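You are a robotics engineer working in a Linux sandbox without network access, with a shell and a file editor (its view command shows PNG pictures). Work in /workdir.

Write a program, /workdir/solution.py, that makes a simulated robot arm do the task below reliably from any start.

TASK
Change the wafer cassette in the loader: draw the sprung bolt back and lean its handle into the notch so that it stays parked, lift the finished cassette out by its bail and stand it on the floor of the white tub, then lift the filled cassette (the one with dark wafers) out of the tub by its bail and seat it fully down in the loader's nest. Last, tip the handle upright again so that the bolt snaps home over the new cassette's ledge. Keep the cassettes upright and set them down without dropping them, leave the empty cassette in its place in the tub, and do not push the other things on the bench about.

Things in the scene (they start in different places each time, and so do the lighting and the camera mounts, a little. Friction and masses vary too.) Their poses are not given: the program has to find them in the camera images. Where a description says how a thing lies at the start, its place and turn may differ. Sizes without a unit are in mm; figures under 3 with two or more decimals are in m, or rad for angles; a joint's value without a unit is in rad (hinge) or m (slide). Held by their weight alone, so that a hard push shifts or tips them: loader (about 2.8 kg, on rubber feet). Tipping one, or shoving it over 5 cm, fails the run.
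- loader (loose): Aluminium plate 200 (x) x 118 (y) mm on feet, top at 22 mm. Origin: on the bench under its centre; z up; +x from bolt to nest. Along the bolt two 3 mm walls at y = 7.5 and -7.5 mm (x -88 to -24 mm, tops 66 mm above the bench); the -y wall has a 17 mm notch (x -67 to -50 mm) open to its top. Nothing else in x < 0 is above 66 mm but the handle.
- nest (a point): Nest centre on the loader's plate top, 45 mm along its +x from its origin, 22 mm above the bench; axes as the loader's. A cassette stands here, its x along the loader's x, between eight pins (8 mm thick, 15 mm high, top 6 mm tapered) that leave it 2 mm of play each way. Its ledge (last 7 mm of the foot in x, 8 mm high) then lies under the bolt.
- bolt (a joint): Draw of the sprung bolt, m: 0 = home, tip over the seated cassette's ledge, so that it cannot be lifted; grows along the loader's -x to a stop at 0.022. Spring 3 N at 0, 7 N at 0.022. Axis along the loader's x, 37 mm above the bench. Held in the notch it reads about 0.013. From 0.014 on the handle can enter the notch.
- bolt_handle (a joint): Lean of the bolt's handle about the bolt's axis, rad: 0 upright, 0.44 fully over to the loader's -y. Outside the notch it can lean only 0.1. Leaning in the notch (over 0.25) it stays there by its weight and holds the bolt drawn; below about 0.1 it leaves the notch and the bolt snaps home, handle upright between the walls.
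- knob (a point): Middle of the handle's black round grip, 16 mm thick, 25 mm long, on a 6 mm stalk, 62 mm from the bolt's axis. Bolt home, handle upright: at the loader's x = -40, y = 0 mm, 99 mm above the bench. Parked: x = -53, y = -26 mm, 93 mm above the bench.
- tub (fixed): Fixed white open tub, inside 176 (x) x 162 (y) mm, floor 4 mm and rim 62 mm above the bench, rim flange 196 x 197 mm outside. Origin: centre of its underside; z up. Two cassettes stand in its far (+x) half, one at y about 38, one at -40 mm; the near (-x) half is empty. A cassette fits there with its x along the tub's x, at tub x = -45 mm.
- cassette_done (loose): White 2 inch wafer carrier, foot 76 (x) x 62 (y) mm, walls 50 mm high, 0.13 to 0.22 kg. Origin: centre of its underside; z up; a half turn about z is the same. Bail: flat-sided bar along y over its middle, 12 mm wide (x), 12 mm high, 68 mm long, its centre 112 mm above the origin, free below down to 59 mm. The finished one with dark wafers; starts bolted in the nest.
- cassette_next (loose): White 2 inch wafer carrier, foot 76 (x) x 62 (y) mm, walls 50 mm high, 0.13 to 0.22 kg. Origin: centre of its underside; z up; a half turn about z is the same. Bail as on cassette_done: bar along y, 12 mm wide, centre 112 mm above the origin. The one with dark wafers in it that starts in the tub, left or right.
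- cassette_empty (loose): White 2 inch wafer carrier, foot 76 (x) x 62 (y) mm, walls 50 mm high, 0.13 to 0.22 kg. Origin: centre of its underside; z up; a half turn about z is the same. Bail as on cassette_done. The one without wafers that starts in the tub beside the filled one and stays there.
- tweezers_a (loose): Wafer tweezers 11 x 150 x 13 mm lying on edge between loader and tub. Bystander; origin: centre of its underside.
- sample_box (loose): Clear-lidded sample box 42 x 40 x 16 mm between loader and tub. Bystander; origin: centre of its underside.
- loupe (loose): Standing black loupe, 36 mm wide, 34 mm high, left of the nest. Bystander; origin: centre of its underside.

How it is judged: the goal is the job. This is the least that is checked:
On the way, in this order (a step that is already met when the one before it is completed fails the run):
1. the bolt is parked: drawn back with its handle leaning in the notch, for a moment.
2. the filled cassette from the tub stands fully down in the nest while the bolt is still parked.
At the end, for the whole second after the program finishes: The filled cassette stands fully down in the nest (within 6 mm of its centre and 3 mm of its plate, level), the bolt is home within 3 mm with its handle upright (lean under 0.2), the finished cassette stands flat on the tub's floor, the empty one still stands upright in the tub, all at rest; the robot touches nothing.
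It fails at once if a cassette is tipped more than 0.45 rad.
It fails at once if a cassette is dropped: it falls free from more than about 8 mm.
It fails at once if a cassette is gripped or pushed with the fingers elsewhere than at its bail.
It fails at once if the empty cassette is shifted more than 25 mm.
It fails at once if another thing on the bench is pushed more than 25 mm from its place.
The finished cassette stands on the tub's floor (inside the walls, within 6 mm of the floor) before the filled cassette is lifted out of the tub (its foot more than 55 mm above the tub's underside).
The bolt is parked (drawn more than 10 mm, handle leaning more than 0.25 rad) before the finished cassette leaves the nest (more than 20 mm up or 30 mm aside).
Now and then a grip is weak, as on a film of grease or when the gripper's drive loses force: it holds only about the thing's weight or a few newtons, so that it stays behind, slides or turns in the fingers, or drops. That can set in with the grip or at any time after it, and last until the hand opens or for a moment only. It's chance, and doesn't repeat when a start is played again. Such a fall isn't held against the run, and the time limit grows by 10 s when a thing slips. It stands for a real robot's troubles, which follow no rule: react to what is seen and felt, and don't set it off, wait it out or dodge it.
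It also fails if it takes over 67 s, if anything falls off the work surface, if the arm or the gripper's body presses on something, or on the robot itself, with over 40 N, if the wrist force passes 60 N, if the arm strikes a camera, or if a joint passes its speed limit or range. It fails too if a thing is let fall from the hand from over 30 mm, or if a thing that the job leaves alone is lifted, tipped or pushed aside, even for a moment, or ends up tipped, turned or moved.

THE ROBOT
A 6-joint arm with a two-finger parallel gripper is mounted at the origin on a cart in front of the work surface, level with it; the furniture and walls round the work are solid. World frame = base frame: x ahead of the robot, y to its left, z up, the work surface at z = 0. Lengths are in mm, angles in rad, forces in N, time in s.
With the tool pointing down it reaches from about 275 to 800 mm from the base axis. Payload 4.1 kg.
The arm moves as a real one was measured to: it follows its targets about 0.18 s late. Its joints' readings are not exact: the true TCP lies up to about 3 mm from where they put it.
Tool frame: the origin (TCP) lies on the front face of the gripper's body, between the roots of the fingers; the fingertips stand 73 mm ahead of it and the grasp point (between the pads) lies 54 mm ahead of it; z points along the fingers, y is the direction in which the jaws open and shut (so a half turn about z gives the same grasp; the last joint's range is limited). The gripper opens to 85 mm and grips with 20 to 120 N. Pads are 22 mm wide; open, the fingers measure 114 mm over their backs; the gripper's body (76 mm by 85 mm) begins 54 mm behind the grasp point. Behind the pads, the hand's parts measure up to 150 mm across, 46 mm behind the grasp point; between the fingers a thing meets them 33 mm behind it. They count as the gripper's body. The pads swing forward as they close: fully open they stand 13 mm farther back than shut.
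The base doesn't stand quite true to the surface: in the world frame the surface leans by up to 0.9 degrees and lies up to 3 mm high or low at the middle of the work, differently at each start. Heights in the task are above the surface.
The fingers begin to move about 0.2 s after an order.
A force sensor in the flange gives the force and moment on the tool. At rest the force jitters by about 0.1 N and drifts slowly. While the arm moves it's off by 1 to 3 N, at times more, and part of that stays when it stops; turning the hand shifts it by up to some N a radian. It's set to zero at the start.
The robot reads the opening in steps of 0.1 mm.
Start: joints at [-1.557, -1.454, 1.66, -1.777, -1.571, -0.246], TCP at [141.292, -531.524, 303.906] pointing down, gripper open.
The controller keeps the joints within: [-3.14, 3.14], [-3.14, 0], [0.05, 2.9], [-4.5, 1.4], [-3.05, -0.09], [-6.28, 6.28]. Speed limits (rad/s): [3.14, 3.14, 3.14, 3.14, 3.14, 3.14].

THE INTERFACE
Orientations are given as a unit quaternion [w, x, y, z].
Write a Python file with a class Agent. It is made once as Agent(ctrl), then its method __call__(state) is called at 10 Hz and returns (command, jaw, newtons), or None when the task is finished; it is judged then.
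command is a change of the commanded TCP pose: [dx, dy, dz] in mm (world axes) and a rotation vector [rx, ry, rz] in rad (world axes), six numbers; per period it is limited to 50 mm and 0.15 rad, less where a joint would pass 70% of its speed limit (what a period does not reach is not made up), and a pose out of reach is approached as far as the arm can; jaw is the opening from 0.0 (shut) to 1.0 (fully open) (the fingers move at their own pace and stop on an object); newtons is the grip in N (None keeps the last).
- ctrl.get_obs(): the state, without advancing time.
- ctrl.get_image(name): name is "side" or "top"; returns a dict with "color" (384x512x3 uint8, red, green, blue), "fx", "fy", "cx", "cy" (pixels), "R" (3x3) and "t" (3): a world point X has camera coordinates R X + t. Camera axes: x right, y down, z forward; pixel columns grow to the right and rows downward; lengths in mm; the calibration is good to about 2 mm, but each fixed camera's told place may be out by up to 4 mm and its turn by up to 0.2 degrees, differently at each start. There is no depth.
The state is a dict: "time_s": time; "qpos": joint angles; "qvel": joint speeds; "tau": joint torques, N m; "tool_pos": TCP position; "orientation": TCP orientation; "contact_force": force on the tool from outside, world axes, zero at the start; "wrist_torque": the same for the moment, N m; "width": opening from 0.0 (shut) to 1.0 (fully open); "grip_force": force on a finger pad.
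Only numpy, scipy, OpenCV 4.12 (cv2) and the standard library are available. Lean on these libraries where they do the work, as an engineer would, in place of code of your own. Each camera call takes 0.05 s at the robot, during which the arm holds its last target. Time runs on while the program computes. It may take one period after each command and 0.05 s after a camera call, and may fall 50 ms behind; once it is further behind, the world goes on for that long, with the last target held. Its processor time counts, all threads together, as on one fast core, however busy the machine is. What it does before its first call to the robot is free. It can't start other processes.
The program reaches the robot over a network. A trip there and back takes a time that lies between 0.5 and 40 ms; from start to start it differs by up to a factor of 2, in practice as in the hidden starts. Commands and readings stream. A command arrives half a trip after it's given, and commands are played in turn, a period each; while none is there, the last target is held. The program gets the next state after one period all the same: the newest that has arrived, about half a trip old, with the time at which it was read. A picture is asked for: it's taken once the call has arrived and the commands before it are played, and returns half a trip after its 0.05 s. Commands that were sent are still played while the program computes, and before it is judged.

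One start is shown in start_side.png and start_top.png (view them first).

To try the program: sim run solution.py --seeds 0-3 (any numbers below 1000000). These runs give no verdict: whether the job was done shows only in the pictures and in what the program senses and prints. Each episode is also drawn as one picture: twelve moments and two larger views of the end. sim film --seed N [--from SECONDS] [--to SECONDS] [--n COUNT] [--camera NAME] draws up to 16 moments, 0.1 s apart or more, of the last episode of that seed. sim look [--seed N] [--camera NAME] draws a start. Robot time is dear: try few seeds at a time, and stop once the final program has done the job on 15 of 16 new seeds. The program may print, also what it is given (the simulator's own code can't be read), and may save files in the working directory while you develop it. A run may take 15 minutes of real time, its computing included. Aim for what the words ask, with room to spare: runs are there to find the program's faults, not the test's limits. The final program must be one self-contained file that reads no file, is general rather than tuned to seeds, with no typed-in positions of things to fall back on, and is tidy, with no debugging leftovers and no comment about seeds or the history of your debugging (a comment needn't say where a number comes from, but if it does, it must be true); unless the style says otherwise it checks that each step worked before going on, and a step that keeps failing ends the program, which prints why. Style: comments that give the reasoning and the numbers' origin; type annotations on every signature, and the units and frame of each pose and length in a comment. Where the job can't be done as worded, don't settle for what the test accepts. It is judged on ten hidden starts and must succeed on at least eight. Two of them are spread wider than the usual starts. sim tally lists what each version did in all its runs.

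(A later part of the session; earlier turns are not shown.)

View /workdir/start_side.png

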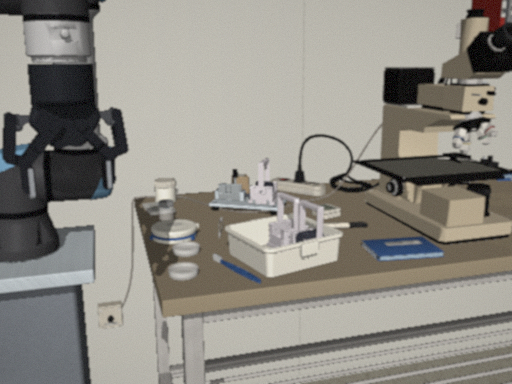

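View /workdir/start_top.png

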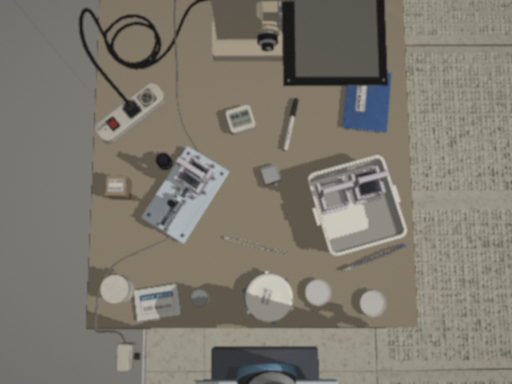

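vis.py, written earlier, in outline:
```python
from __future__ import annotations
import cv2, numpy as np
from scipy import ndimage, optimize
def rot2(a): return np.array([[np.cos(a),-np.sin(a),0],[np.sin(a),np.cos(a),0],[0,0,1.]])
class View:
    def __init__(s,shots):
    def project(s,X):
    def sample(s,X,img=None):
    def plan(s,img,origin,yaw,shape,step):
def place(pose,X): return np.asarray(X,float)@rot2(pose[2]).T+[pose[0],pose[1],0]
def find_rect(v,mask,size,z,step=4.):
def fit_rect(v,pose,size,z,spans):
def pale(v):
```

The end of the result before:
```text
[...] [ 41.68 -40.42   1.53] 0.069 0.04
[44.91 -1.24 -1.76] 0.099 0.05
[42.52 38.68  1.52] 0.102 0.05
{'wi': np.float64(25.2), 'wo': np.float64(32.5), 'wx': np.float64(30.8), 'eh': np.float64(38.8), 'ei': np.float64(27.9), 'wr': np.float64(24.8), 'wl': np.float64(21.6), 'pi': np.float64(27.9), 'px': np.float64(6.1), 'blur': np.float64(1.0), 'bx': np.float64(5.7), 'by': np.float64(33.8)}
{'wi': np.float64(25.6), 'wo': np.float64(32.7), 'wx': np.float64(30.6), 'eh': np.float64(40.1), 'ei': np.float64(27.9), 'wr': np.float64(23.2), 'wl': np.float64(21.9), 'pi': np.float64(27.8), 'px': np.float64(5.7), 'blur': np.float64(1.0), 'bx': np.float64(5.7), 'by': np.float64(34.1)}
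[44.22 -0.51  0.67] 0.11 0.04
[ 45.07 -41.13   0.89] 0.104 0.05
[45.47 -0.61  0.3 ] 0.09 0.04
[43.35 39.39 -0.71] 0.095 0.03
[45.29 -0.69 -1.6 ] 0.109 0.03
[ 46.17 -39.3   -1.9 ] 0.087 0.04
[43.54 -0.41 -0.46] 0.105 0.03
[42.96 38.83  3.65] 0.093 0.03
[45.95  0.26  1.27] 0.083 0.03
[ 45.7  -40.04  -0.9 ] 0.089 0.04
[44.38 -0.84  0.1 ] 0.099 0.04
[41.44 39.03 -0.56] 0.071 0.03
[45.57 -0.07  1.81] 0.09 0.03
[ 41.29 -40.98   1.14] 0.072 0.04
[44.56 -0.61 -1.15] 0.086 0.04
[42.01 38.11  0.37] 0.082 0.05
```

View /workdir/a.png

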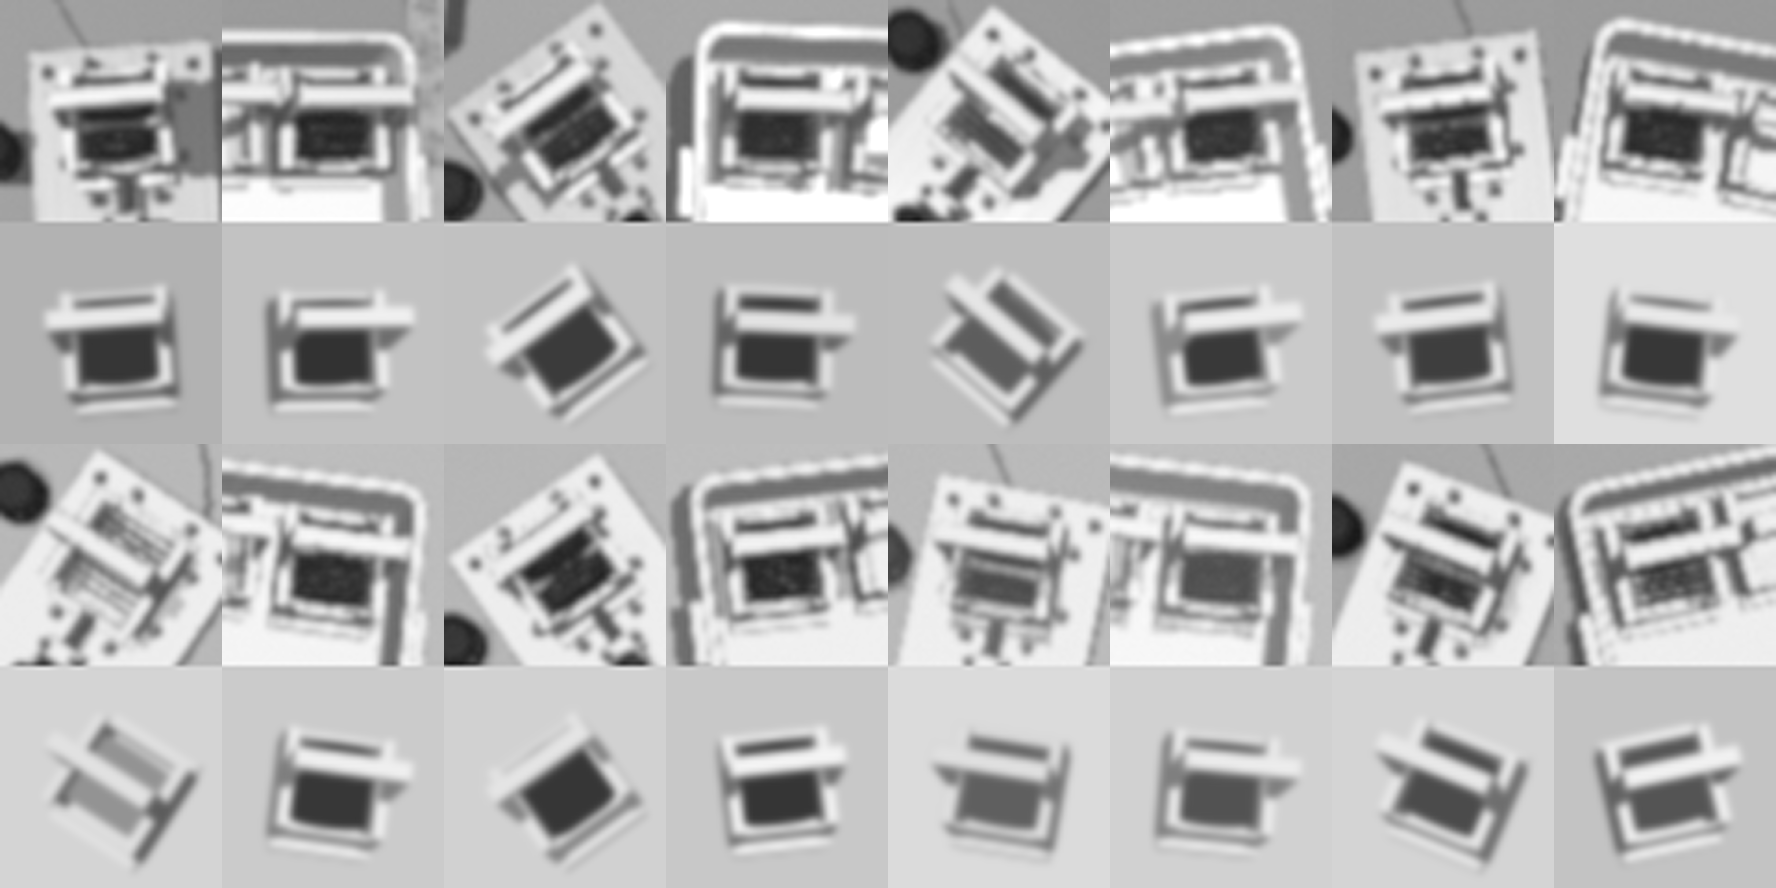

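```bash
cd /workdir; mkdir -p logs; cat > exp1.py <<'E'
import sys; sys.path.insert(0,'/workdir')
from vis import *
import pickle,time
from scipy.spatial.transform import Rotation as Ro
class Agent:
    def __init__(s,ctrl):
        s.c=ctrl;s.g=None;s.log=[];s.jaw=1;s.N=20;s.tag=''
    def __call__(s,st):
        s.st=st
        if s.g is None:
            s.p=np.array(st['tool_pos']);R=Ro.from_quat(st['orientation'],scalar_first=True).as_matrix()
            s.yaw=np.arctan2(-R[1,1],-R[0,1]);s.g=s.run()
        p,y=s.p.copy(),s.yaw
        try: next(s.g)
        except StopIteration:
            pickle.dump((s.L,s.log),open(f'/workdir/logs/e{time.time():.2f}.pkl','wb'));return None
        s.log.append(dict(st,cmd=s.p.copy(),tag=s.tag,jaw=s.jaw))
        return np.r_[s.p-p,0,0,s.yaw-y],s.jaw,s.N
    def move(s,p,yaw=None,v=300):
        p0,y0=s.p.copy(),s.yaw;yaw=y0 if yaw is None else yaw
        n=int(np.ceil(10*max(1.5*np.linalg.norm(p-p0)/v,1.5*abs(yaw-y0)/1.4,.1)))
        for k in range(1,n+1):
            u=k/n;u=u*u*(3-2*u);s.p=p0+u*(p-p0);s.yaw=y0+u*(yaw-y0);yield
    def wait(s,n):
        for _ in range(n):yield
    def probe(s,d,v,F,maxd):
        f0=np.array(s.st['contact_force'])
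        for k in range(int(maxd/v*10)):
            if -(s.st['contact_force']-f0)@d>F:break
            s.p=s.p+d*v/10;yield
        yield from s.wait(5)
    def run(s):
        v=View([s.c.get_image('top')]);_,T,_,L=outlines(v);L=s.L=L[0];R=rot2(L[2])
        s.tag='go';s.jaw=45/85
        yield from s.move(place(L,[-40,0,230]),L[2]+np.pi/2,450)
        yield from s.move(place(L,[-40,0,82+70]),None,150)
        yield from s.wait(5)
        c=s.p.copy()
        for sg in(1,-1):
            s.tag=f'y{sg}'
            yield from s.move(c+sg*R[:,1]*8,None,80);yield from s.wait(2)
            yield from s.probe(sg*R[:,1],8,4,25)
            if sg==1:y1=(s.st['tool_pos']-c)@R[:,1]
        y2=(s.st['tool_pos']-c)@R[:,1];c=c+R[:,1]*(y1+y2)/2;print(y1,y2)
        s.tag='turn'
        yield from s.move(c,None,80)
        yield from s.move(c,L[2],80);yield from s.wait(4)
        s.tag='draw'
        yield from s.move(c-R[:,0]*20,None,40)
        yield from s.probe(-R[:,0],8,7,35)
        s.tag='lean'
        yield from s.move(s.st['tool_pos']+R[:,0]*5,None,40)
        c=s.p.copy()
        for a in np.linspace(0,.5,15):
            s.p=c+R@[0,-62*np.sin(a),62*(np.cos(a)-1)];yield
        yield from s.wait(4)
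        s.tag='let'
        yield from s.move(s.p+R[:,0]*14,None,30)
        yield from s.move(s.p+[0,0,70],None,150)
        yield from s.wait(4)
E
sim run exp1.py --seeds 0
cat > pl.py <<'E'
import pickle,glob,sys,numpy as np
from vis import *
np.set_printoptions(precision=1,suppress=True,linewidth=200,formatter={'float':lambda x:f'{x:6.1f}'})
L,log=pickle.load(open(sorted(glob.glob('logs/e*.pkl'))[-1],'rb'));R=rot2(L[2]);o=np.r_[L[:2],0]
for r in log: print(f"{r['time_s']:5.2f} {r['tag']:5}",(r['cmd']-o)@R,(r['tool_pos']-o)@R,r['contact_force']@R,r['wrist_torque']@R*100,f"{r['width']*85:.1f} {r['grip_force']:.1f}")
E
python3 pl.py
```

```text
seed 0: ran (21.17 s)
  peaks (forces smoothed over 0.04 s; joint_speed as a share of its limit): {'wrist_N': 12.62, 'joint_speed': 0.43}
  printed:
    11.346696405899557 -27.454951879100477
seed 0 drawn, picture: /workdir/pics/film_9_0.png
1 run
 0.00 go    [ 103.7 -783.4  303.6] [ 104.3 -786.5  303.9] [   0.0    0.0    0.0] [   0.0   -0.1    0.0] 85.0 0.0
 0.16 go    [ 102.0 -774.2  302.7] [ 104.3 -786.4  303.9] [  -0.4   -0.4   -0.1] [  -2.9    0.2   -1.0] 85.0 0.0
 0.26 go    [  99.4 -759.5  301.4] [ 104.0 -784.6  303.7] [  -0.4   -0.6   -0.3] [  -8.6   -0.6   -0.2] 85.0 0.0
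 0.36 go    [  95.7 -739.8  299.5] [ 103.0 -779.1  303.1] [  -0.7   -0.7    0.2] [  -9.5   -0.1    0.2] 74.0 0.0
 0.46 go    [  91.3 -715.6  297.2] [ 101.1 -768.5  302.2] [  -0.3   -1.7    0.1] [ -13.1    0.3   -0.4] 60.1 0.0
 0.56 go    [  86.1 -687.3  294.6] [  98.4 -752.9  300.8] [  -1.2   -1.0   -0.9] [ -11.2    0.4   -0.1] 45.8 0.0
 0.66 go    [  80.2 -655.3  291.6] [  94.8 -732.3  299.0] [  -1.0   -1.2    0.0] [ -10.0    1.0   -0.1] 45.0 0.0
 0.76 go    [  73.8 -620.3  288.3] [  90.4 -707.3  296.8] [  -1.2   -3.4    0.7] [ -11.3    0.8   -0.2] 45.0 0.0
 0.86 go    [  66.9 -582.6  284.7] [  85.4 -678.3  294.2] [   1.0   -2.2   -0.2] [ -10.4    0.0   -0.1] 45.0 0.0
 0.96 go    [  59.6 -542.8  281.0] [  79.7 -645.8  291.2] [  -1.1   -2.3   -0.5] [  -7.2    2.7    0.1] 45.0 0.0
 1.06 go    [  52.0 -501.2  277.1] [  73.6 -610.3  287.9] [  -1.6   -0.8    0.0] [  -8.3    3.4   -0.6] 45.0 0.0
 1.16 go    [  44.1 -458.5  273.1] [  66.9 -572.2  284.3] [  -0.9   -1.0    0.1] [  -8.6    3.5   -0.8] 45.0 0.0
 1.26 go    [  36.2 -415.1  269.0] [  59.9 -532.2  280.5] [  -1.7   -1.4   -0.1] [  -5.7    4.5   -0.1] 45.0 0.0
 1.36 go    [  28.1 -371.4  264.9] [  52.6 -490.6  276.5] [  -2.9    0.2   -1.3] [  -6.8    5.6    1.1] 45.0 0.0
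 1.46 go    [  20.2 -328.0  260.8] [  45.0 -448.0  272.4] [  -1.1   -1.7   -1.0] [  -5.6    4.8   -0.4] 45.0 0.0
 1.56 go    [  12.3 -285.3  256.8] [  37.3 -405.0  268.3] [  -3.0   -1.8    0.1] [  -7.2    7.1    1.7] 45.0 0.0
 1.66 go    [   4.7 -243.8  252.9] [  29.5 -361.8  264.2] [  -1.8   -1.4    0.5] [  -6.4   10.3    0.2] 45.0 0.0
 1.76 go    [  -2.6 -203.9  249.2] [  21.6 -319.1  260.2] [  -2.6   -1.4   -1.2] [  -5.2    9.5    0.5] 45.0 0.0
 1.86 go    [  -9.5 -166.2  245.6] [  13.8 -277.2  256.4] [  -0.7   -2.1   -0.5] [  -4.6    7.7    0.8] 45.0 0.0
 1.96 go    [ -15.9 -131.2  242.3] [   6.2 -236.5  252.7] [  -0.8   -2.2   -0.3] [  -5.3    9.9    1.4] 45.0 0.0
 2.06 go    [ -21.8  -99.3  239.3] [  -1.2 -197.5  249.1] [  -2.4   -2.1   -0.2] [  -7.0   10.2    1.0] 45.0 0.0
 2.16 go    [ -27.0  -70.9  236.7] [  -8.2 -160.7  245.7] [  -3.1   -2.4   -0.8] [  -4.9    8.1    1.7] 45.0 0.0
 2.26 go    [ -31.4  -46.7  234.4] [ -14.8 -126.5  242.5] [  -2.6   -1.5    0.6] [  -6.7   11.7    1.9] 45.0 0.0
 2.36 go    [ -35.1  -27.0  232.5] [ -20.9  -95.5  239.5] [  -3.6   -2.3   -0.7] [  -5.6   10.6    1.1] 45.0 0.0
 2.46 go    [ -37.7  -12.3  231.2] [ -26.3  -68.1  236.9] [  -2.9   -2.3   -0.8] [  -3.8   10.7    1.6] 45.0 0.0
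 2.56 go    [ -39.4   -3.2  230.3] [ -30.9  -45.0  234.6] [  -2.9   -2.3    0.3] [  -3.0    9.6    1.5] 45.0 0.0
 2.66 go    [ -40.0   -0.0  230.0] [ -34.6  -26.5  232.7] [  -3.1   -2.4   -0.2] [  -3.7   12.6    2.0] 45.0 0.0
 2.76 go    [ -40.0   -0.0  226.6] [ -37.3  -13.2  231.3] [  -2.8   -1.2   -1.0] [  -0.9   10.0    1.1] 45.0 0.0
 2.86 go    [ -40.0   -0.0  217.8] [ -38.9   -5.3  230.4] [  -3.1   -2.9    0.2] [  -5.5   11.6    2.0] 45.0 0.0
 2.96 go    [ -40.0   -0.0  205.3] [ -39.6   -1.8  228.3] [  -3.0   -2.7    0.9] [  -7.4    9.2    2.2] 45.0 0.0
 3.06 go    [ -40.0   -0.0  191.0] [ -39.8   -0.5  222.8] [  -2.3   -2.2    0.9] [  -7.5    6.5    0.8] 45.0 0.0
 3.16 go    [ -40.0   -0.0  176.7] [ -39.8   -0.1  213.4] [  -3.1   -3.0    0.0] [ -10.2    9.9    1.7] 45.0 0.0
 3.26 go    [ -40.0   -0.0  164.2] [ -39.8    0.1  201.2] [  -2.9   -2.1    0.5] [  -9.8    9.0    2.1] 45.0 0.0
 3.36 go    [ -40.0   -0.0  155.4] [ -39.8    0.2  187.7] [  -2.7   -3.9   -0.2] [ -11.6   10.2    2.1] 45.0 0.0
 3.46 go    [ -40.0   -0.0  152.0] [ -39.8    0.1  174.6] [  -3.5   -2.3    0.5] [  -9.2   10.5    2.6] 45.0 0.0
 3.56 go    [ -40.0   -0.0  152.0] [ -39.9    0.1  163.7] [  -2.0   -3.4   -0.7] [ -11.7    9.0    0.8] 45.0 0.0
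 3.66 go    [ -40.0   -0.0  152.0] [ -40.0   -0.0  156.8] [  -2.8   -3.1   -0.7] [ -10.5    9.5    2.1] 45.0 0.0
 3.76 go    [ -40.0   -0.0  152.0] [ -40.0   -0.0  153.6] [  -3.0   -2.7   -0.1] [  -9.4   10.8    3.6] 45.0 0.0
 3.86 go    [ -40.0   -0.0  152.0] [ -40.0   -0.0  152.5] [  -2.8   -3.2    0.4] [ -11.0    9.6    1.9] 45.0 0.0
 3.96 go    [ -40.0   -0.0  152.0] [ -40.0   -0.0  152.2] [  -2.9   -3.0    0.4] [ -11.2    9.0    2.1] 45.0 0.0
 4.06 y1    [ -40.0    4.0  152.0] [ -40.0   -0.0  152.1] [  -3.2   -2.7    0.5] [ -10.6   10.6    2.6] 45.0 0.0
 4.16 y1    [ -40.0    8.0  152.0] [ -40.0    0.2  152.0] [  -2.9   -3.4    0.4] [ -13.5   11.6    1.9] 45.0 0.0
 4.26 y1    [ -40.0    8.0  152.0] [ -40.0    2.0  152.0] [  -1.9   -3.2    0.1] [ -12.9    7.0    0.3] 45.0 0.0
 4.36 y1    [ -40.0    8.0  152.0] [ -40.0    5.1  152.0] [  -3.0   -3.2   -0.9] [ -10.1    9.2    2.1] 45.0 0.0
 4.46 y1    [ -40.0    8.8  152.0] [ -40.0    6.9  152.0] [  -2.6   -2.8   -0.2] [  -8.6    8.7    1.1] 45.0 0.0
 4.56 y1    [ -40.0    9.6  152.0] [ -40.0    7.7  152.0] [  -2.8   -2.8   -0.1] [ -12.4    8.5    1.2] 45.0 0.0
 4.66 y1    [ -40.0   10.4  152.0] [ -40.0    8.3  152.0] [  -2.9   -3.5    0.0] [ -14.4   10.3    1.6] 45.0 0.0
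 4.76 y1    [ -40.0   11.2  152.0] [ -40.0    9.0  152.0] [  -2.8   -3.4   -0.4] [ -12.5    7.9    1.9] 45.0 0.0
 4.86 y1    [ -40.0   12.0  152.0] [ -40.0    9.8  152.0] [  -2.8   -3.5   -0.5] [ -13.3    9.4    1.6] 45.0 0.0
 4.96 y1    [ -40.0   12.0  152.0] [ -40.0   10.4  152.0] [  -3.6   -7.0    1.3] [-111.8   22.1    3.4] 45.0 1.9
 5.06 y1    [ -40.0   12.0  152.0] [ -39.9   10.9  151.9] [  -4.0  -11.2    3.3] [-220.5   39.1    2.4] 45.0 4.0
 5.16 y1    [ -40.0   12.0  152.0] [ -39.9   11.2  151.9] [  -4.7  -13.8    4.5] [-277.1   48.9    2.9] 45.0 5.0
 5.26 y1    [ -40.0   12.0  152.0] [ -39.9   11.3  151.9] [  -4.5  -14.4    5.2] [-297.3   52.1    1.6] 45.0 5.4
 5.36 y1    [ -40.0   12.0  152.0] [ -39.9   11.3  151.9] [  -4.8  -14.5    5.5] [-304.6   54.5    1.1] 45.0 5.5
 5.46 y-1   [ -40.0    8.9  152.0] [ -39.9   11.3  151.9] [  -4.6  -14.9    5.2] [-304.4   53.6    1.7] 45.0 5.5
 5.56 y-1   [ -40.0    2.0  152.0] [ -39.8   11.2  151.9] [  -4.4  -13.3    4.9] [-275.1   48.3    2.3] 45.0 5.0
 5.66 y-1   [ -40.0   -4.9  152.0] [ -39.9    9.9  152.0] [  -2.7   -2.8   -0.1] [ -14.3   10.0    2.1] 45.0 0.1
 5.76 y-1   [ -40.0   -8.0  152.0] [ -40.0    6.0  152.0] [  -3.0   -2.3   -0.3] [  -6.2   11.5    3.4] 45.0 0.0
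 5.86 y-1   [ -40.0   -8.0  152.0] [ -40.0    0.2  152.0] [  -2.5   -2.3   -0.1] [ -10.2    7.5    2.8] 45.0 0.0
 5.96 y-1   [ -40.0   -8.0  152.0] [ -40.0   -4.4  152.0] [  -2.7   -2.6   -0.1] [ -14.5    8.0    1.6] 45.0 0.0
 6.06 y-1   [ -40.0   -8.8  152.0] [ -39.9   -6.7  152.1] [  -3.1   -2.2   -0.3] [ -10.6   11.2    3.1] 45.0 0.0
 6.16 y-1   [ -40.0   -9.6  152.0] [ -40.0   -7.6  152.0] [  -3.2   -2.0   -0.4] [  -8.8   10.8    2.9] 45.0 0.0
 6.26 y-1   [ -40.0  -10.4  152.0] [ -40.0   -8.3  152.0] [  -2.8   -2.4   -0.5] [  -8.4    8.3    2.3] 45.0 0.0
 6.36 y-1   [ -40.0  -11.2  152.0] [ -40.0   -9.0  152.0] [  -2.8   -2.1   -0.3] [  -8.4   10.0    2.5] 45.0 0.0
 6.46 y-1   [ -40.0  -12.0  152.0] [ -40.0   -9.8  152.0] [  -2.9   -2.3   -0.2] [  -8.7    9.6    2.0] 45.0 0.0
 6.56 y-1   [ -40.0  -12.8  152.0] [ -40.0  -10.6  152.0] [  -3.0   -2.9   -0.4] [  -8.8    9.2    2.2] 45.0 0.0
 6.66 y-1   [ -40.0  -13.6  152.0] [ -40.0  -11.4  152.0] [  -3.1   -1.9    0.0] [  -8.2    9.3    2.0] 45.0 0.0
 6.76 y-1   [ -40.0  -14.4  152.0] [ -40.0  -12.2  152.0] [  -3.4   -2.3   -0.1] [  -8.9   11.3    3.3] 45.0 0.0
 6.86 y-1   [ -40.0  -15.2  152.0] [ -40.0  -13.0  152.0] [  -3.5   -2.4   -0.3] [  -9.2   10.8    2.7] 45.0 0.0
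 6.96 y-1   [ -40.0  -16.0  152.0] [ -40.0  -13.8  152.0] [  -3.3   -2.5   -0.1] [ -10.1   11.7    2.5] 45.0 0.0
 7.06 y-1   [ -40.0  -16.8  152.0] [ -40.0  -14.6  152.0] [  -3.2   -2.5   -0.2] [  -9.8   11.3    1.5] 45.0 0.0
 7.16 y-1   [ -40.0  -17.6  152.0] [ -40.0  -15.4  152.0] [  -3.2   -2.0    0.4] [  -9.2   10.2    2.7] 45.0 0.0
 7.26 y-1   [ -40.0  -18.4  152.0] [ -40.0  -16.2  152.0] [  -3.1   -2.1   -0.4] [  -7.3    9.9    2.0] 45.0 0.0
 7.36 y-1   [ -40.0  -19.2  152.0] [ -40.0  -17.0  152.0] [  -2.6   -2.4   -0.4] [  -9.4   10.1    2.1] 45.0 0.0
 7.46 y-1   [ -40.0  -20.0  152.0] [ -40.0  -17.8  152.0] [  -2.8   -2.4   -0.3] [ -10.7    8.5    1.6] 45.0 0.0
 7.56 y-1   [ -40.0  -20.8  152.0] [ -40.0  -18.6  152.0] [  -2.6   -1.8   -0.1] [  -8.2    9.5    1.9] 45.0 0.0
 7.66 y-1   [ -40.0  -21.6  152.0] [ -40.0  -19.4  152.0] [  -2.8   -1.6   -0.3] [  -5.6    8.8    2.0] 45.0 0.0
 7.76 y-1   [ -40.0  -22.4  152.0] [ -40.0  -20.2  152.0] [  -2.9   -1.5   -0.3] [  -5.9    9.3    1.6] 45.0 0.0
 7.86 y-1   [ -40.0  -23.2  152.0] [ -40.0  -21.0  152.0] [  -2.5   -1.9    0.2] [  -6.4    7.8    2.4] 45.0 0.0
 7.96 y-1   [ -40.0  -24.0  152.0] [ -40.0  -21.8  152.0] [  -2.9   -2.3   -0.1] [  -7.4   10.2    2.6] 45.0 0.0
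 8.06 y-1   [ -40.0  -24.8  152.0] [ -40.0  -22.6  152.0] [  -2.7   -1.8   -0.2] [  -5.8    9.2    1.7] 45.0 0.0
 8.16 y-1   [ -40.0  -25.6  152.0] [ -40.0  -23.4  152.0] [  -2.8   -2.2   -0.1] [  -7.2    8.8    0.9] 45.0 0.0
 8.26 y-1   [ -40.0  -26.4  152.0] [ -40.0  -24.2  152.0] [  -2.6   -2.2    0.2] [  -7.9   10.2    2.9] 45.0 0.0
 8.36 y-1   [ -40.0  -27.2  152.0] [ -40.0  -25.0  152.0] [  -2.6   -2.7    0.4] [  -1.9    8.5    1.4] 45.0 0.2
 8.46 y-1   [ -40.0  -28.0  152.0] [ -40.0  -25.7  152.1] [  -3.0   -0.6    0.3] [  35.6    8.6    1.8] 45.0 0.9
 8.56 y-1   [ -40.0  -28.0  152.0] [ -40.0  -26.4  152.1] [  -2.8    1.8   -0.3] [  92.4    5.6    1.3] 45.0 1.9
 8.66 y-1   [ -40.0  -28.0  152.0] [ -40.0  -27.0  152.2] [  -2.4    3.6   -1.6] [ 151.7   -1.9   -1.0] 45.0 3.2
 8.76 y-1   [ -40.0  -28.0  152.0] [ -40.0  -27.3  152.2] [  -2.2    5.6   -1.9] [ 187.9   -8.6   -2.5] 45.0 3.8
 8.86 y-1   [ -40.0  -28.0  152.0] [ -40.0  -27.4  152.2] [  -2.1    5.9   -2.3] [ 198.7  -10.9   -1.5] 45.0 4.1
 8.96 y-1   [ -40.0  -28.0  152.0] [ -40.0  -27.4  152.2] [  -2.0    6.2   -2.1] [ 203.0  -11.5   -2.0] 45.0 4.2
 9.06 turn  [ -40.0  -24.9  152.0] [ -40.0  -27.5  152.2] [  -2.3    6.1   -2.2] [ 203.8  -11.7   -2.6] 45.0 4.2
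 9.16 turn  [ -40.0  -18.0  152.0] [ -40.1  -27.3  152.2] [  -2.3    5.2   -1.8] [ 181.5   -5.6   -1.0] 45.0 3.8
 9.26 turn  [ -40.0  -11.2  152.0] [ -40.1  -26.0  152.1] [  -3.1   -1.4    0.1] [  30.9   11.3    2.8] 45.0 0.9
 9.36 turn  [ -40.0   -8.1  152.0] [ -40.0  -22.0  152.0] [  -2.9   -2.4   -0.4] [ -11.8    9.2    2.2] 45.0 0.0
 9.46 turn  [ -40.0   -8.1  152.0] [ -39.9  -16.3  152.0] [  -2.6   -3.3    0.3] [ -10.7    8.8    1.4] 45.0 0.0
 9.56 turn  [ -40.0   -8.1  152.0] [ -40.0  -11.6  152.1] [  -2.9   -2.8   -0.2] [  -8.8    9.0    2.8] 45.0 0.0
 9.66 turn  [ -40.0   -8.1  152.0] [ -40.0   -9.3  152.0] [  -2.2   -3.6    0.1] [ -12.3    8.8    1.8] 45.0 0.0
 9.76 turn  [ -40.0   -8.1  152.0] [ -40.0   -8.5  152.0] [  -2.5   -3.0   -0.0] [ -11.3    8.6    1.5] 45.0 0.0
 9.86 turn  [ -40.0   -8.1  152.0] [ -40.0   -8.2  152.0] [  -3.2   -3.2   -0.1] [  -9.3   10.0    2.5] 45.0 0.0
 9.96 turn  [ -40.0   -8.1  152.0] [ -40.0   -8.1  152.0] [  -2.5   -3.1   -0.5] [ -11.8    7.4    1.3] 45.0 0.0
10.06 turn  [ -40.0   -8.1  152.0] [ -40.0   -8.1  152.0] [  -2.1   -0.6    0.1] [  -6.0    5.3    0.4] 45.0 0.0
10.16 turn  [ -40.0   -8.1  152.0] [ -40.0   -8.1  152.0] [  -2.3   -1.1   -0.7] [  -6.0    5.2    1.0] 45.0 0.0
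10.26 turn  [ -40.0   -8.1  152.0] [ -40.0   -8.1  152.0] [  -1.8   -1.6   -0.5] [  -6.5    1.9   -0.8] 45.0 0.0
10.36 turn  [ -40.0   -8.1  152.0] [ -40.0   -8.1  152.0] [   0.3   -1.1    0.1] [  -3.0   -0.0    0.4] 45.0 0.0
10.46 turn  [ -40.0   -8.1  152.0] [ -40.0   -8.1  152.0] [   0.5    0.3   -0.8] [  -0.6   -1.4    0.5] 45.0 0.0
10.56 turn  [ -40.0   -8.1  152.0] [ -40.0   -8.0  152.0] [   1.5    0.4    0.1] [   0.3   -3.4   -1.2] 45.0 0.0
10.66 turn  [ -40.0   -8.1  152.0] [ -40.0   -8.0  152.0] [   3.4    0.2    0.3] [  -0.5   -8.7   -0.8] 45.0 0.0
10.76 turn  [ -40.0   -8.1  152.0] [ -40.0   -8.1  152.0] [   2.6   -0.8    0.8] [  -1.0   -7.9   -0.6] 45.0 0.0
10.86 turn  [ -40.0   -8.1  152.0] [ -40.0   -8.1  152.0] [   3.4   -0.2   -0.2] [   1.6  -11.5   -0.1] 45.0 0.0
10.96 turn  [ -40.0   -8.1  152.0] [ -40.0   -8.1  152.0] [   4.8    0.8   -0.5] [  -0.4  -16.0    1.0] 45.0 0.0
11.06 turn  [ -40.0   -8.1  152.0] [ -40.0   -8.0  152.0] [   5.0    0.2    0.2] [  -2.0  -16.7   -0.5] 45.0 0.0
11.16 turn  [ -40.0   -8.1  152.0] [ -40.0   -8.1  152.0] [   4.2   -0.1   -0.8] [  -1.7  -16.6    0.3] 45.0 0.0
11.26 turn  [ -40.0   -8.1  152.0] [ -40.0   -8.0  152.0] [   5.1   -1.0    0.0] [  -3.1  -17.5   -0.2] 45.0 0.0
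11.36 turn  [ -40.0   -8.1  152.0] [ -40.0   -8.1  152.0] [   4.8   -0.5   -0.4] [  -2.9  -16.9    1.2] 45.0 0.0
11.46 turn  [ -40.0   -8.1  152.0] [ -40.0   -8.1  152.0] [   5.7   -0.1   -0.3] [  -1.6  -18.9    1.1] 45.0 0.0
11.56 draw  [ -40.9   -8.1  152.0] [ -40.0   -8.1  152.0] [   5.2   -0.3   -0.1] [  -0.2  -18.1    1.2] 45.0 0.0
11.66 draw  [ -43.1   -8.1  152.0] [ -40.0   -8.1  152.0] [   5.4   -0.3    0.0] [  -2.1  -18.6    1.1] 45.0 0.0
11.76 draw  [ -46.3   -8.1  152.0] [ -40.5   -8.1  152.0] [   5.6   -0.3    0.1] [  -1.7  -22.2    0.7] 45.0 0.0
11.86 draw  [ -50.0   -8.1  152.0] [ -41.9   -8.1  152.0] [   5.7   -0.0   -0.0] [   0.2  -20.7    1.1] 45.0 0.0
11.96 draw  [ -53.7   -8.1  152.0] [ -44.3   -8.1  152.0] [   6.5    0.5   -0.5] [   1.4  -21.9    1.6] 45.0 0.0
12.06 draw  [ -56.9   -8.1  152.0] [ -47.4   -8.0  152.0] [   5.7    0.6   -0.5] [  -0.6  -20.7    1.4] 45.0 0.0
12.16 draw  [ -59.1   -8.1  152.0] [ -50.8   -8.0  152.0] [   5.6    0.5   -0.4] [   0.5  -20.0    2.9] 45.0 0.0
12.26 draw  [ -60.0   -8.1  152.0] [ -54.2   -8.0  152.0] [   4.9    0.6   -0.1] [   0.0  -17.3    2.5] 45.0 0.0
12.36 draw  [ -60.8   -8.1  152.0] [ -57.0   -8.0  152.0] [   5.6    0.5   -0.1] [  -0.6  -17.8    1.2] 45.0 0.0
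12.46 draw  [ -61.6   -8.1  152.0] [ -58.7   -8.0  152.0] [   8.8    0.4   -1.4] [   6.2 -100.4    2.9] 45.0 1.7
12.56 draw  [ -62.4   -8.1  152.0] [ -59.7   -8.1  152.0] [   9.1    0.8   -1.6] [   7.6 -100.9    3.2] 45.0 1.7
12.66 draw  [ -63.2   -8.1  152.0] [ -60.6   -8.1  152.0] [   9.8    1.0   -1.2] [   8.2 -106.1    3.7] 45.0 1.8
12.76 draw  [ -64.0   -8.1  152.0] [ -61.5   -8.1  152.1] [   9.5    0.8   -1.2] [   8.3 -109.0    3.3] 45.0 1.9
12.86 draw  [ -64.8   -8.1  152.0] [ -62.3   -8.1  152.1] [   9.9    0.5   -1.6] [   7.6 -114.1    3.6] 45.0 2.0
12.96 draw  [ -65.6   -8.1  152.0] [ -63.0   -8.1  152.1] [  10.4    0.4   -1.2] [   6.0 -119.1    3.3] 45.0 2.0
13.06 draw  [ -66.4   -8.1  152.0] [ -63.8   -8.1  152.1] [  10.5    0.6   -1.5] [   5.3 -121.4    2.9] 45.0 2.1
13.16 draw  [ -67.2   -8.1  152.0] [ -64.6   -8.1  152.1] [  10.4    0.5   -1.4] [   6.5 -124.6    4.2] 45.0 2.2
13.26 draw  [ -68.0   -8.1  152.0] [ -65.4   -8.1  152.1] [  10.4    0.1   -1.8] [   3.9 -127.7    2.9] 45.0 2.2
13.36 draw  [ -68.8   -8.1  152.0] [ -66.2   -8.1  152.1] [  10.2    0.0   -1.6] [   2.8 -130.8    2.2] 45.0 2.3
13.46 draw  [ -69.6   -8.1  152.0] [ -67.0   -8.1  152.1] [   9.8    0.2   -1.6] [   4.3 -130.6    3.1] 45.0 2.4
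13.56 draw  [ -70.4   -8.1  152.0] [ -67.8   -8.1  152.1] [  10.3    0.1   -1.7] [   5.3 -136.5    3.4] 45.0 2.4
13.66 draw  [ -71.2   -8.1  152.0] [ -68.6   -8.1  152.1] [  11.2    0.0   -1.9] [   3.5 -139.4    2.9] 45.0 2.5
13.76 draw  [ -72.0   -8.1  152.0] [ -69.4   -8.1  152.1] [  11.2    0.5   -2.0] [   4.1 -143.9    3.6] 45.0 2.6
13.86 draw  [ -72.8   -8.1  152.0] [ -70.1   -8.1  152.1] [  10.9    0.1   -1.6] [   3.9 -147.2    1.9] 45.0 2.6
13.96 draw  [ -73.6   -8.1  152.0] [ -70.9   -8.1  152.1] [  10.3   -0.2   -1.1] [   3.0 -149.4    4.8] 45.0 2.7
14.06 draw  [ -74.4   -8.1  152.0] [ -71.7   -8.1  152.1] [  10.7    0.7   -1.7] [   3.7 -151.4    4.1] 45.0 2.8
14.16 draw  [ -75.2   -8.1  152.0] [ -72.5   -8.1  152.1] [  11.3    0.5   -1.7] [   4.6 -156.6    2.6] 45.0 2.8
14.26 draw  [ -76.0   -8.1  152.0] [ -73.3   -8.1  152.1] [  11.4    0.2   -1.9] [   3.7 -159.9    2.3] 45.0 2.9
14.36 draw  [ -76.8   -8.1  152.0] [ -74.1   -8.1  152.1] [  11.7    0.2   -2.0] [   4.4 -164.1    2.6] 45.0 3.0
14.46 draw  [ -77.6   -8.1  152.0] [ -74.9   -8.1  152.1] [  12.3    0.0   -2.0] [   1.5 -168.5    4.0] 45.0 3.1
14.56 draw  [ -78.4   -8.1  152.0] [ -75.7   -8.1  152.1] [  12.2   -0.2   -1.9] [   2.7 -170.3    3.0] 45.0 3.1
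14.66 draw  [ -79.2   -8.1  152.0] [ -76.5   -8.1  152.1] [  12.1    0.1   -2.4] [   3.4 -175.5    3.6] 45.0 3.2
14.76 draw  [ -80.0   -8.1  152.0] [ -77.2   -8.1  152.1] [  12.4    0.3   -2.4] [   3.8 -178.1    3.5] 45.0 3.3
14.86 draw  [ -80.8   -8.1  152.0] [ -78.0   -8.1  152.1] [  12.5    0.0   -2.1] [   3.4 -181.6    3.5] 45.0 3.3
14.96 draw  [ -81.6   -8.1  152.0] [ -78.8   -8.1  152.1] [  12.4    0.5   -2.0] [   3.8 -184.4    4.4] 45.0 3.4
15.06 draw  [ -82.4   -8.1  152.0] [ -79.6   -8.1  152.1] [  12.5    0.4   -2.0] [   2.4 -189.0    4.1] 45.0 3.5
15.16 draw  [ -83.2   -8.1  152.0] [ -80.4   -8.1  152.1] [  12.6   -0.1   -2.2] [   2.5 -191.0    2.0] 45.0 3.5
15.26 draw  [ -83.2   -8.1  152.0] [ -81.2   -8.1  152.1] [  13.3   -0.0   -2.1] [   3.6 -207.2    2.7] 45.0 3.9
15.36 draw  [ -83.2   -8.1  152.0] [ -81.7   -8.2  152.2] [  18.1    0.4   -4.6] [  13.6 -311.5    4.5] 45.0 6.0
15.46 draw  [ -83.2   -8.1  152.0] [ -82.1   -8.2  152.2] [  16.8    0.6   -3.7] [   9.9 -285.4    6.2] 45.0 5.5
15.56 draw  [ -83.2   -8.1  152.0] [ -82.2   -8.2  152.2] [  17.6    0.1   -4.3] [  12.7 -304.1    4.6] 45.0 5.8
15.66 draw  [ -83.2   -8.1  152.0] [ -82.2   -8.2  152.2] [  17.9    0.6   -4.9] [  14.0 -310.3    4.9] 45.0 5.9
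15.76 lean  [ -81.7   -8.1  152.0] [ -82.3   -8.2  152.2] [  16.6    0.7   -3.4] [   8.9 -274.2    4.8] 45.0 5.2
15.86 lean  [ -78.9   -8.1  152.1] [ -82.3   -8.2  152.2] [  15.9    0.4   -3.7] [   9.4 -262.9    4.9] 45.0 5.0
15.96 lean  [ -77.3   -8.2  152.2] [ -81.7   -8.2  152.1] [  12.5    0.6   -2.3] [   5.4 -188.3    4.3] 45.0 3.5
16.06 lean  [ -77.3   -8.2  152.2] [ -80.1   -8.2  152.2] [  12.5    0.7   -2.9] [   9.1 -179.9    3.8] 45.0 3.4
16.16 lean  [ -77.3  -10.4  152.1] [ -78.3   -8.2  152.2] [  11.7    0.7   -3.3] [  10.4 -174.4    3.8] 45.0 3.3
16.26 lean  [ -77.3  -12.6  152.0] [ -77.4   -8.4  152.2] [  11.5    0.9   -3.0] [  15.6 -169.9    3.5] 45.0 3.2
16.36 lean  [ -77.3  -14.8  151.8] [ -77.1   -9.4  152.1] [  11.4    1.1   -3.1] [  27.8 -167.0    4.3] 45.0 3.2
16.46 lean  [ -77.3  -17.0  151.5] [ -76.9  -11.1  152.1] [  11.9    1.4   -2.6] [  30.6 -169.5    5.6] 45.0 3.1
16.56 lean  [ -77.3  -19.2  151.2] [ -76.9  -13.2  152.0] [  11.7    1.5   -2.7] [  30.3 -170.2    5.4] 45.0 3.1
16.66 lean  [ -77.3  -21.4  150.7] [ -76.9  -15.3  151.8] [  11.3    1.6   -2.3] [  31.0 -169.6    6.8] 45.0 3.1
16.76 lean  [ -77.3  -23.5  150.2] [ -76.8  -17.5  151.5] [  11.2    2.0   -2.5] [  33.0 -169.4    6.7] 45.0 3.1
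16.86 lean  [ -77.3  -25.6  149.6] [ -76.8  -19.6  151.2] [  12.0    1.9   -1.8] [  33.6 -171.7    7.2] 45.0 3.1
16.96 lean  [ -77.3  -27.8  149.0] [ -76.8  -21.8  150.8] [  11.8    1.0   -2.1] [  30.1 -171.3    5.2] 45.0 3.1
17.06 lean  [ -77.3  -29.8  148.2] [ -76.8  -23.9  150.2] [  11.8    2.1   -1.2] [  35.2 -170.5    6.6] 45.0 3.1
17.16 lean  [ -77.3  -31.9  147.4] [ -76.8  -26.0  149.7] [  11.4    1.7   -1.4] [  34.3 -172.1    5.4] 45.0 3.1
17.26 lean  [ -77.3  -33.9  146.5] [ -76.8  -28.1  149.0] [  11.8    1.5   -1.6] [  32.7 -173.1    4.9] 45.0 3.1
17.36 lean  [ -77.3  -35.9  145.6] [ -76.8  -30.2  148.2] [  11.7    2.7   -0.8] [  70.5 -173.8    9.9] 45.0 3.1
17.46 lean  [ -77.3  -37.9  144.6] [ -76.7  -31.9  147.7] [  11.7    5.4    1.3] [ 135.6 -179.4   13.5] 45.0 3.1
17.56 lean  [ -77.3  -37.9  144.6] [ -76.7  -33.9  147.0] [  11.2    5.2    1.5] [ 125.1 -177.9   11.5] 45.0 3.1
17.66 lean  [ -77.3  -37.9  144.6] [ -76.7  -35.8  146.1] [  11.0    4.9    2.8] [ 118.1 -178.8    9.8] 45.0 3.1
17.76 lean  [ -77.3  -37.9  144.6] [ -76.7  -36.9  145.6] [  10.9    5.5    3.2] [ 124.8 -178.4   10.3] 45.0 3.1
17.86 lean  [ -77.3  -37.9  144.6] [ -76.7  -37.2  145.4] [  11.0    5.9    2.8] [ 123.3 -179.3   10.7] 45.0 3.1
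17.96 let   [ -76.7  -37.9  144.6] [ -76.7  -37.4  145.3] [  11.4    5.9    3.1] [ 131.0 -179.3   10.7] 45.0 3.1
18.06 let   [ -75.2  -37.9  144.6] [ -76.6  -37.4  145.3] [  11.4    6.0    3.1] [ 130.7 -179.0   10.4] 45.0 3.1
18.16 let   [ -72.9  -37.9  144.6] [ -76.3  -37.4  145.3] [  11.2    5.6    3.0] [ 121.0 -175.8    9.9] 45.0 3.1
18.26 let   [ -70.3  -37.9  144.6] [ -75.4  -37.4  145.3] [  11.0    4.7    2.9] [ 115.4 -169.8    9.3] 45.0 3.0
18.36 let   [ -67.8  -37.9  144.6] [ -73.7  -37.5  145.2] [  10.9    4.2    3.3] [ 105.1 -165.8    8.3] 45.0 2.8
18.46 let   [ -65.5  -37.9  144.6] [ -71.8  -37.7  145.0] [   5.3    0.2    0.4] [  -0.6  -19.6    1.3] 45.0 0.0
18.56 let   [ -63.9  -37.9  144.6] [ -69.7  -37.9  144.6] [   4.5   -0.2    0.5] [  -0.6  -17.6    1.9] 45.0 0.0
18.66 let   [ -63.3  -37.9  144.6] [ -67.4  -37.9  144.6] [   4.9    0.5   -0.7] [  -0.4  -16.5    0.7] 45.0 0.0
18.76 let   [ -63.3  -37.9  148.4] [ -65.5  -37.9  144.6] [   4.8    0.2    0.0] [  -0.1  -16.7    2.7] 45.0 0.0
18.86 let   [ -63.3  -37.9  158.4] [ -64.2  -37.9  144.7] [   5.0    0.5   -0.3] [  -0.3  -20.8    0.9] 45.0 0.0
18.96 let   [ -63.3  -37.9  172.1] [ -63.7  -38.0  146.7] [   5.7    0.3   -0.9] [  -1.0  -19.8    2.0] 45.0 0.0
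19.06 let   [ -63.3  -37.9  187.0] [ -63.5  -37.9  152.8] [   5.5   -0.2   -1.0] [  -0.3  -19.2    1.6] 45.0 0.0
19.16 let   [ -63.3  -37.9  200.7] [ -63.3  -37.9  163.0] [   4.6   -0.4   -0.4] [   1.1  -17.3    2.3] 45.0 0.0
19.26 let   [ -63.3  -37.9  210.7] [ -63.2  -37.8  176.0] [   4.7   -0.5   -1.0] [  -0.9  -19.2    1.8] 45.0 0.0
19.36 let   [ -63.3  -37.9  214.6] [ -63.1  -37.7  189.6] [   5.4   -1.0   -1.8] [  -3.3  -18.6    1.0] 45.0 0.0
19.46 let   [ -63.3  -37.9  214.6] [ -63.1  -37.7  201.4] [   4.9    0.2    0.3] [   1.8  -17.9    1.1] 45.0 0.0
19.56 let   [ -63.3  -37.9  214.6] [ -63.2  -37.7  209.2] [   5.9    0.7    0.2] [   1.5  -19.8    2.1] 45.0 0.0
19.66 let   [ -63.3  -37.9  214.6] [ -63.3  -37.8  212.7] [   4.5    0.5    0.1] [   0.1  -17.1    1.8] 45.0 0.0
19.76 let   [ -63.3  -37.9  214.6] [ -63.3  -37.9  214.0] [   5.3    0.2   -0.4] [  -0.6  -18.0    2.6] 45.0 0.0
```

View /workdir/pics/film_9_0.png

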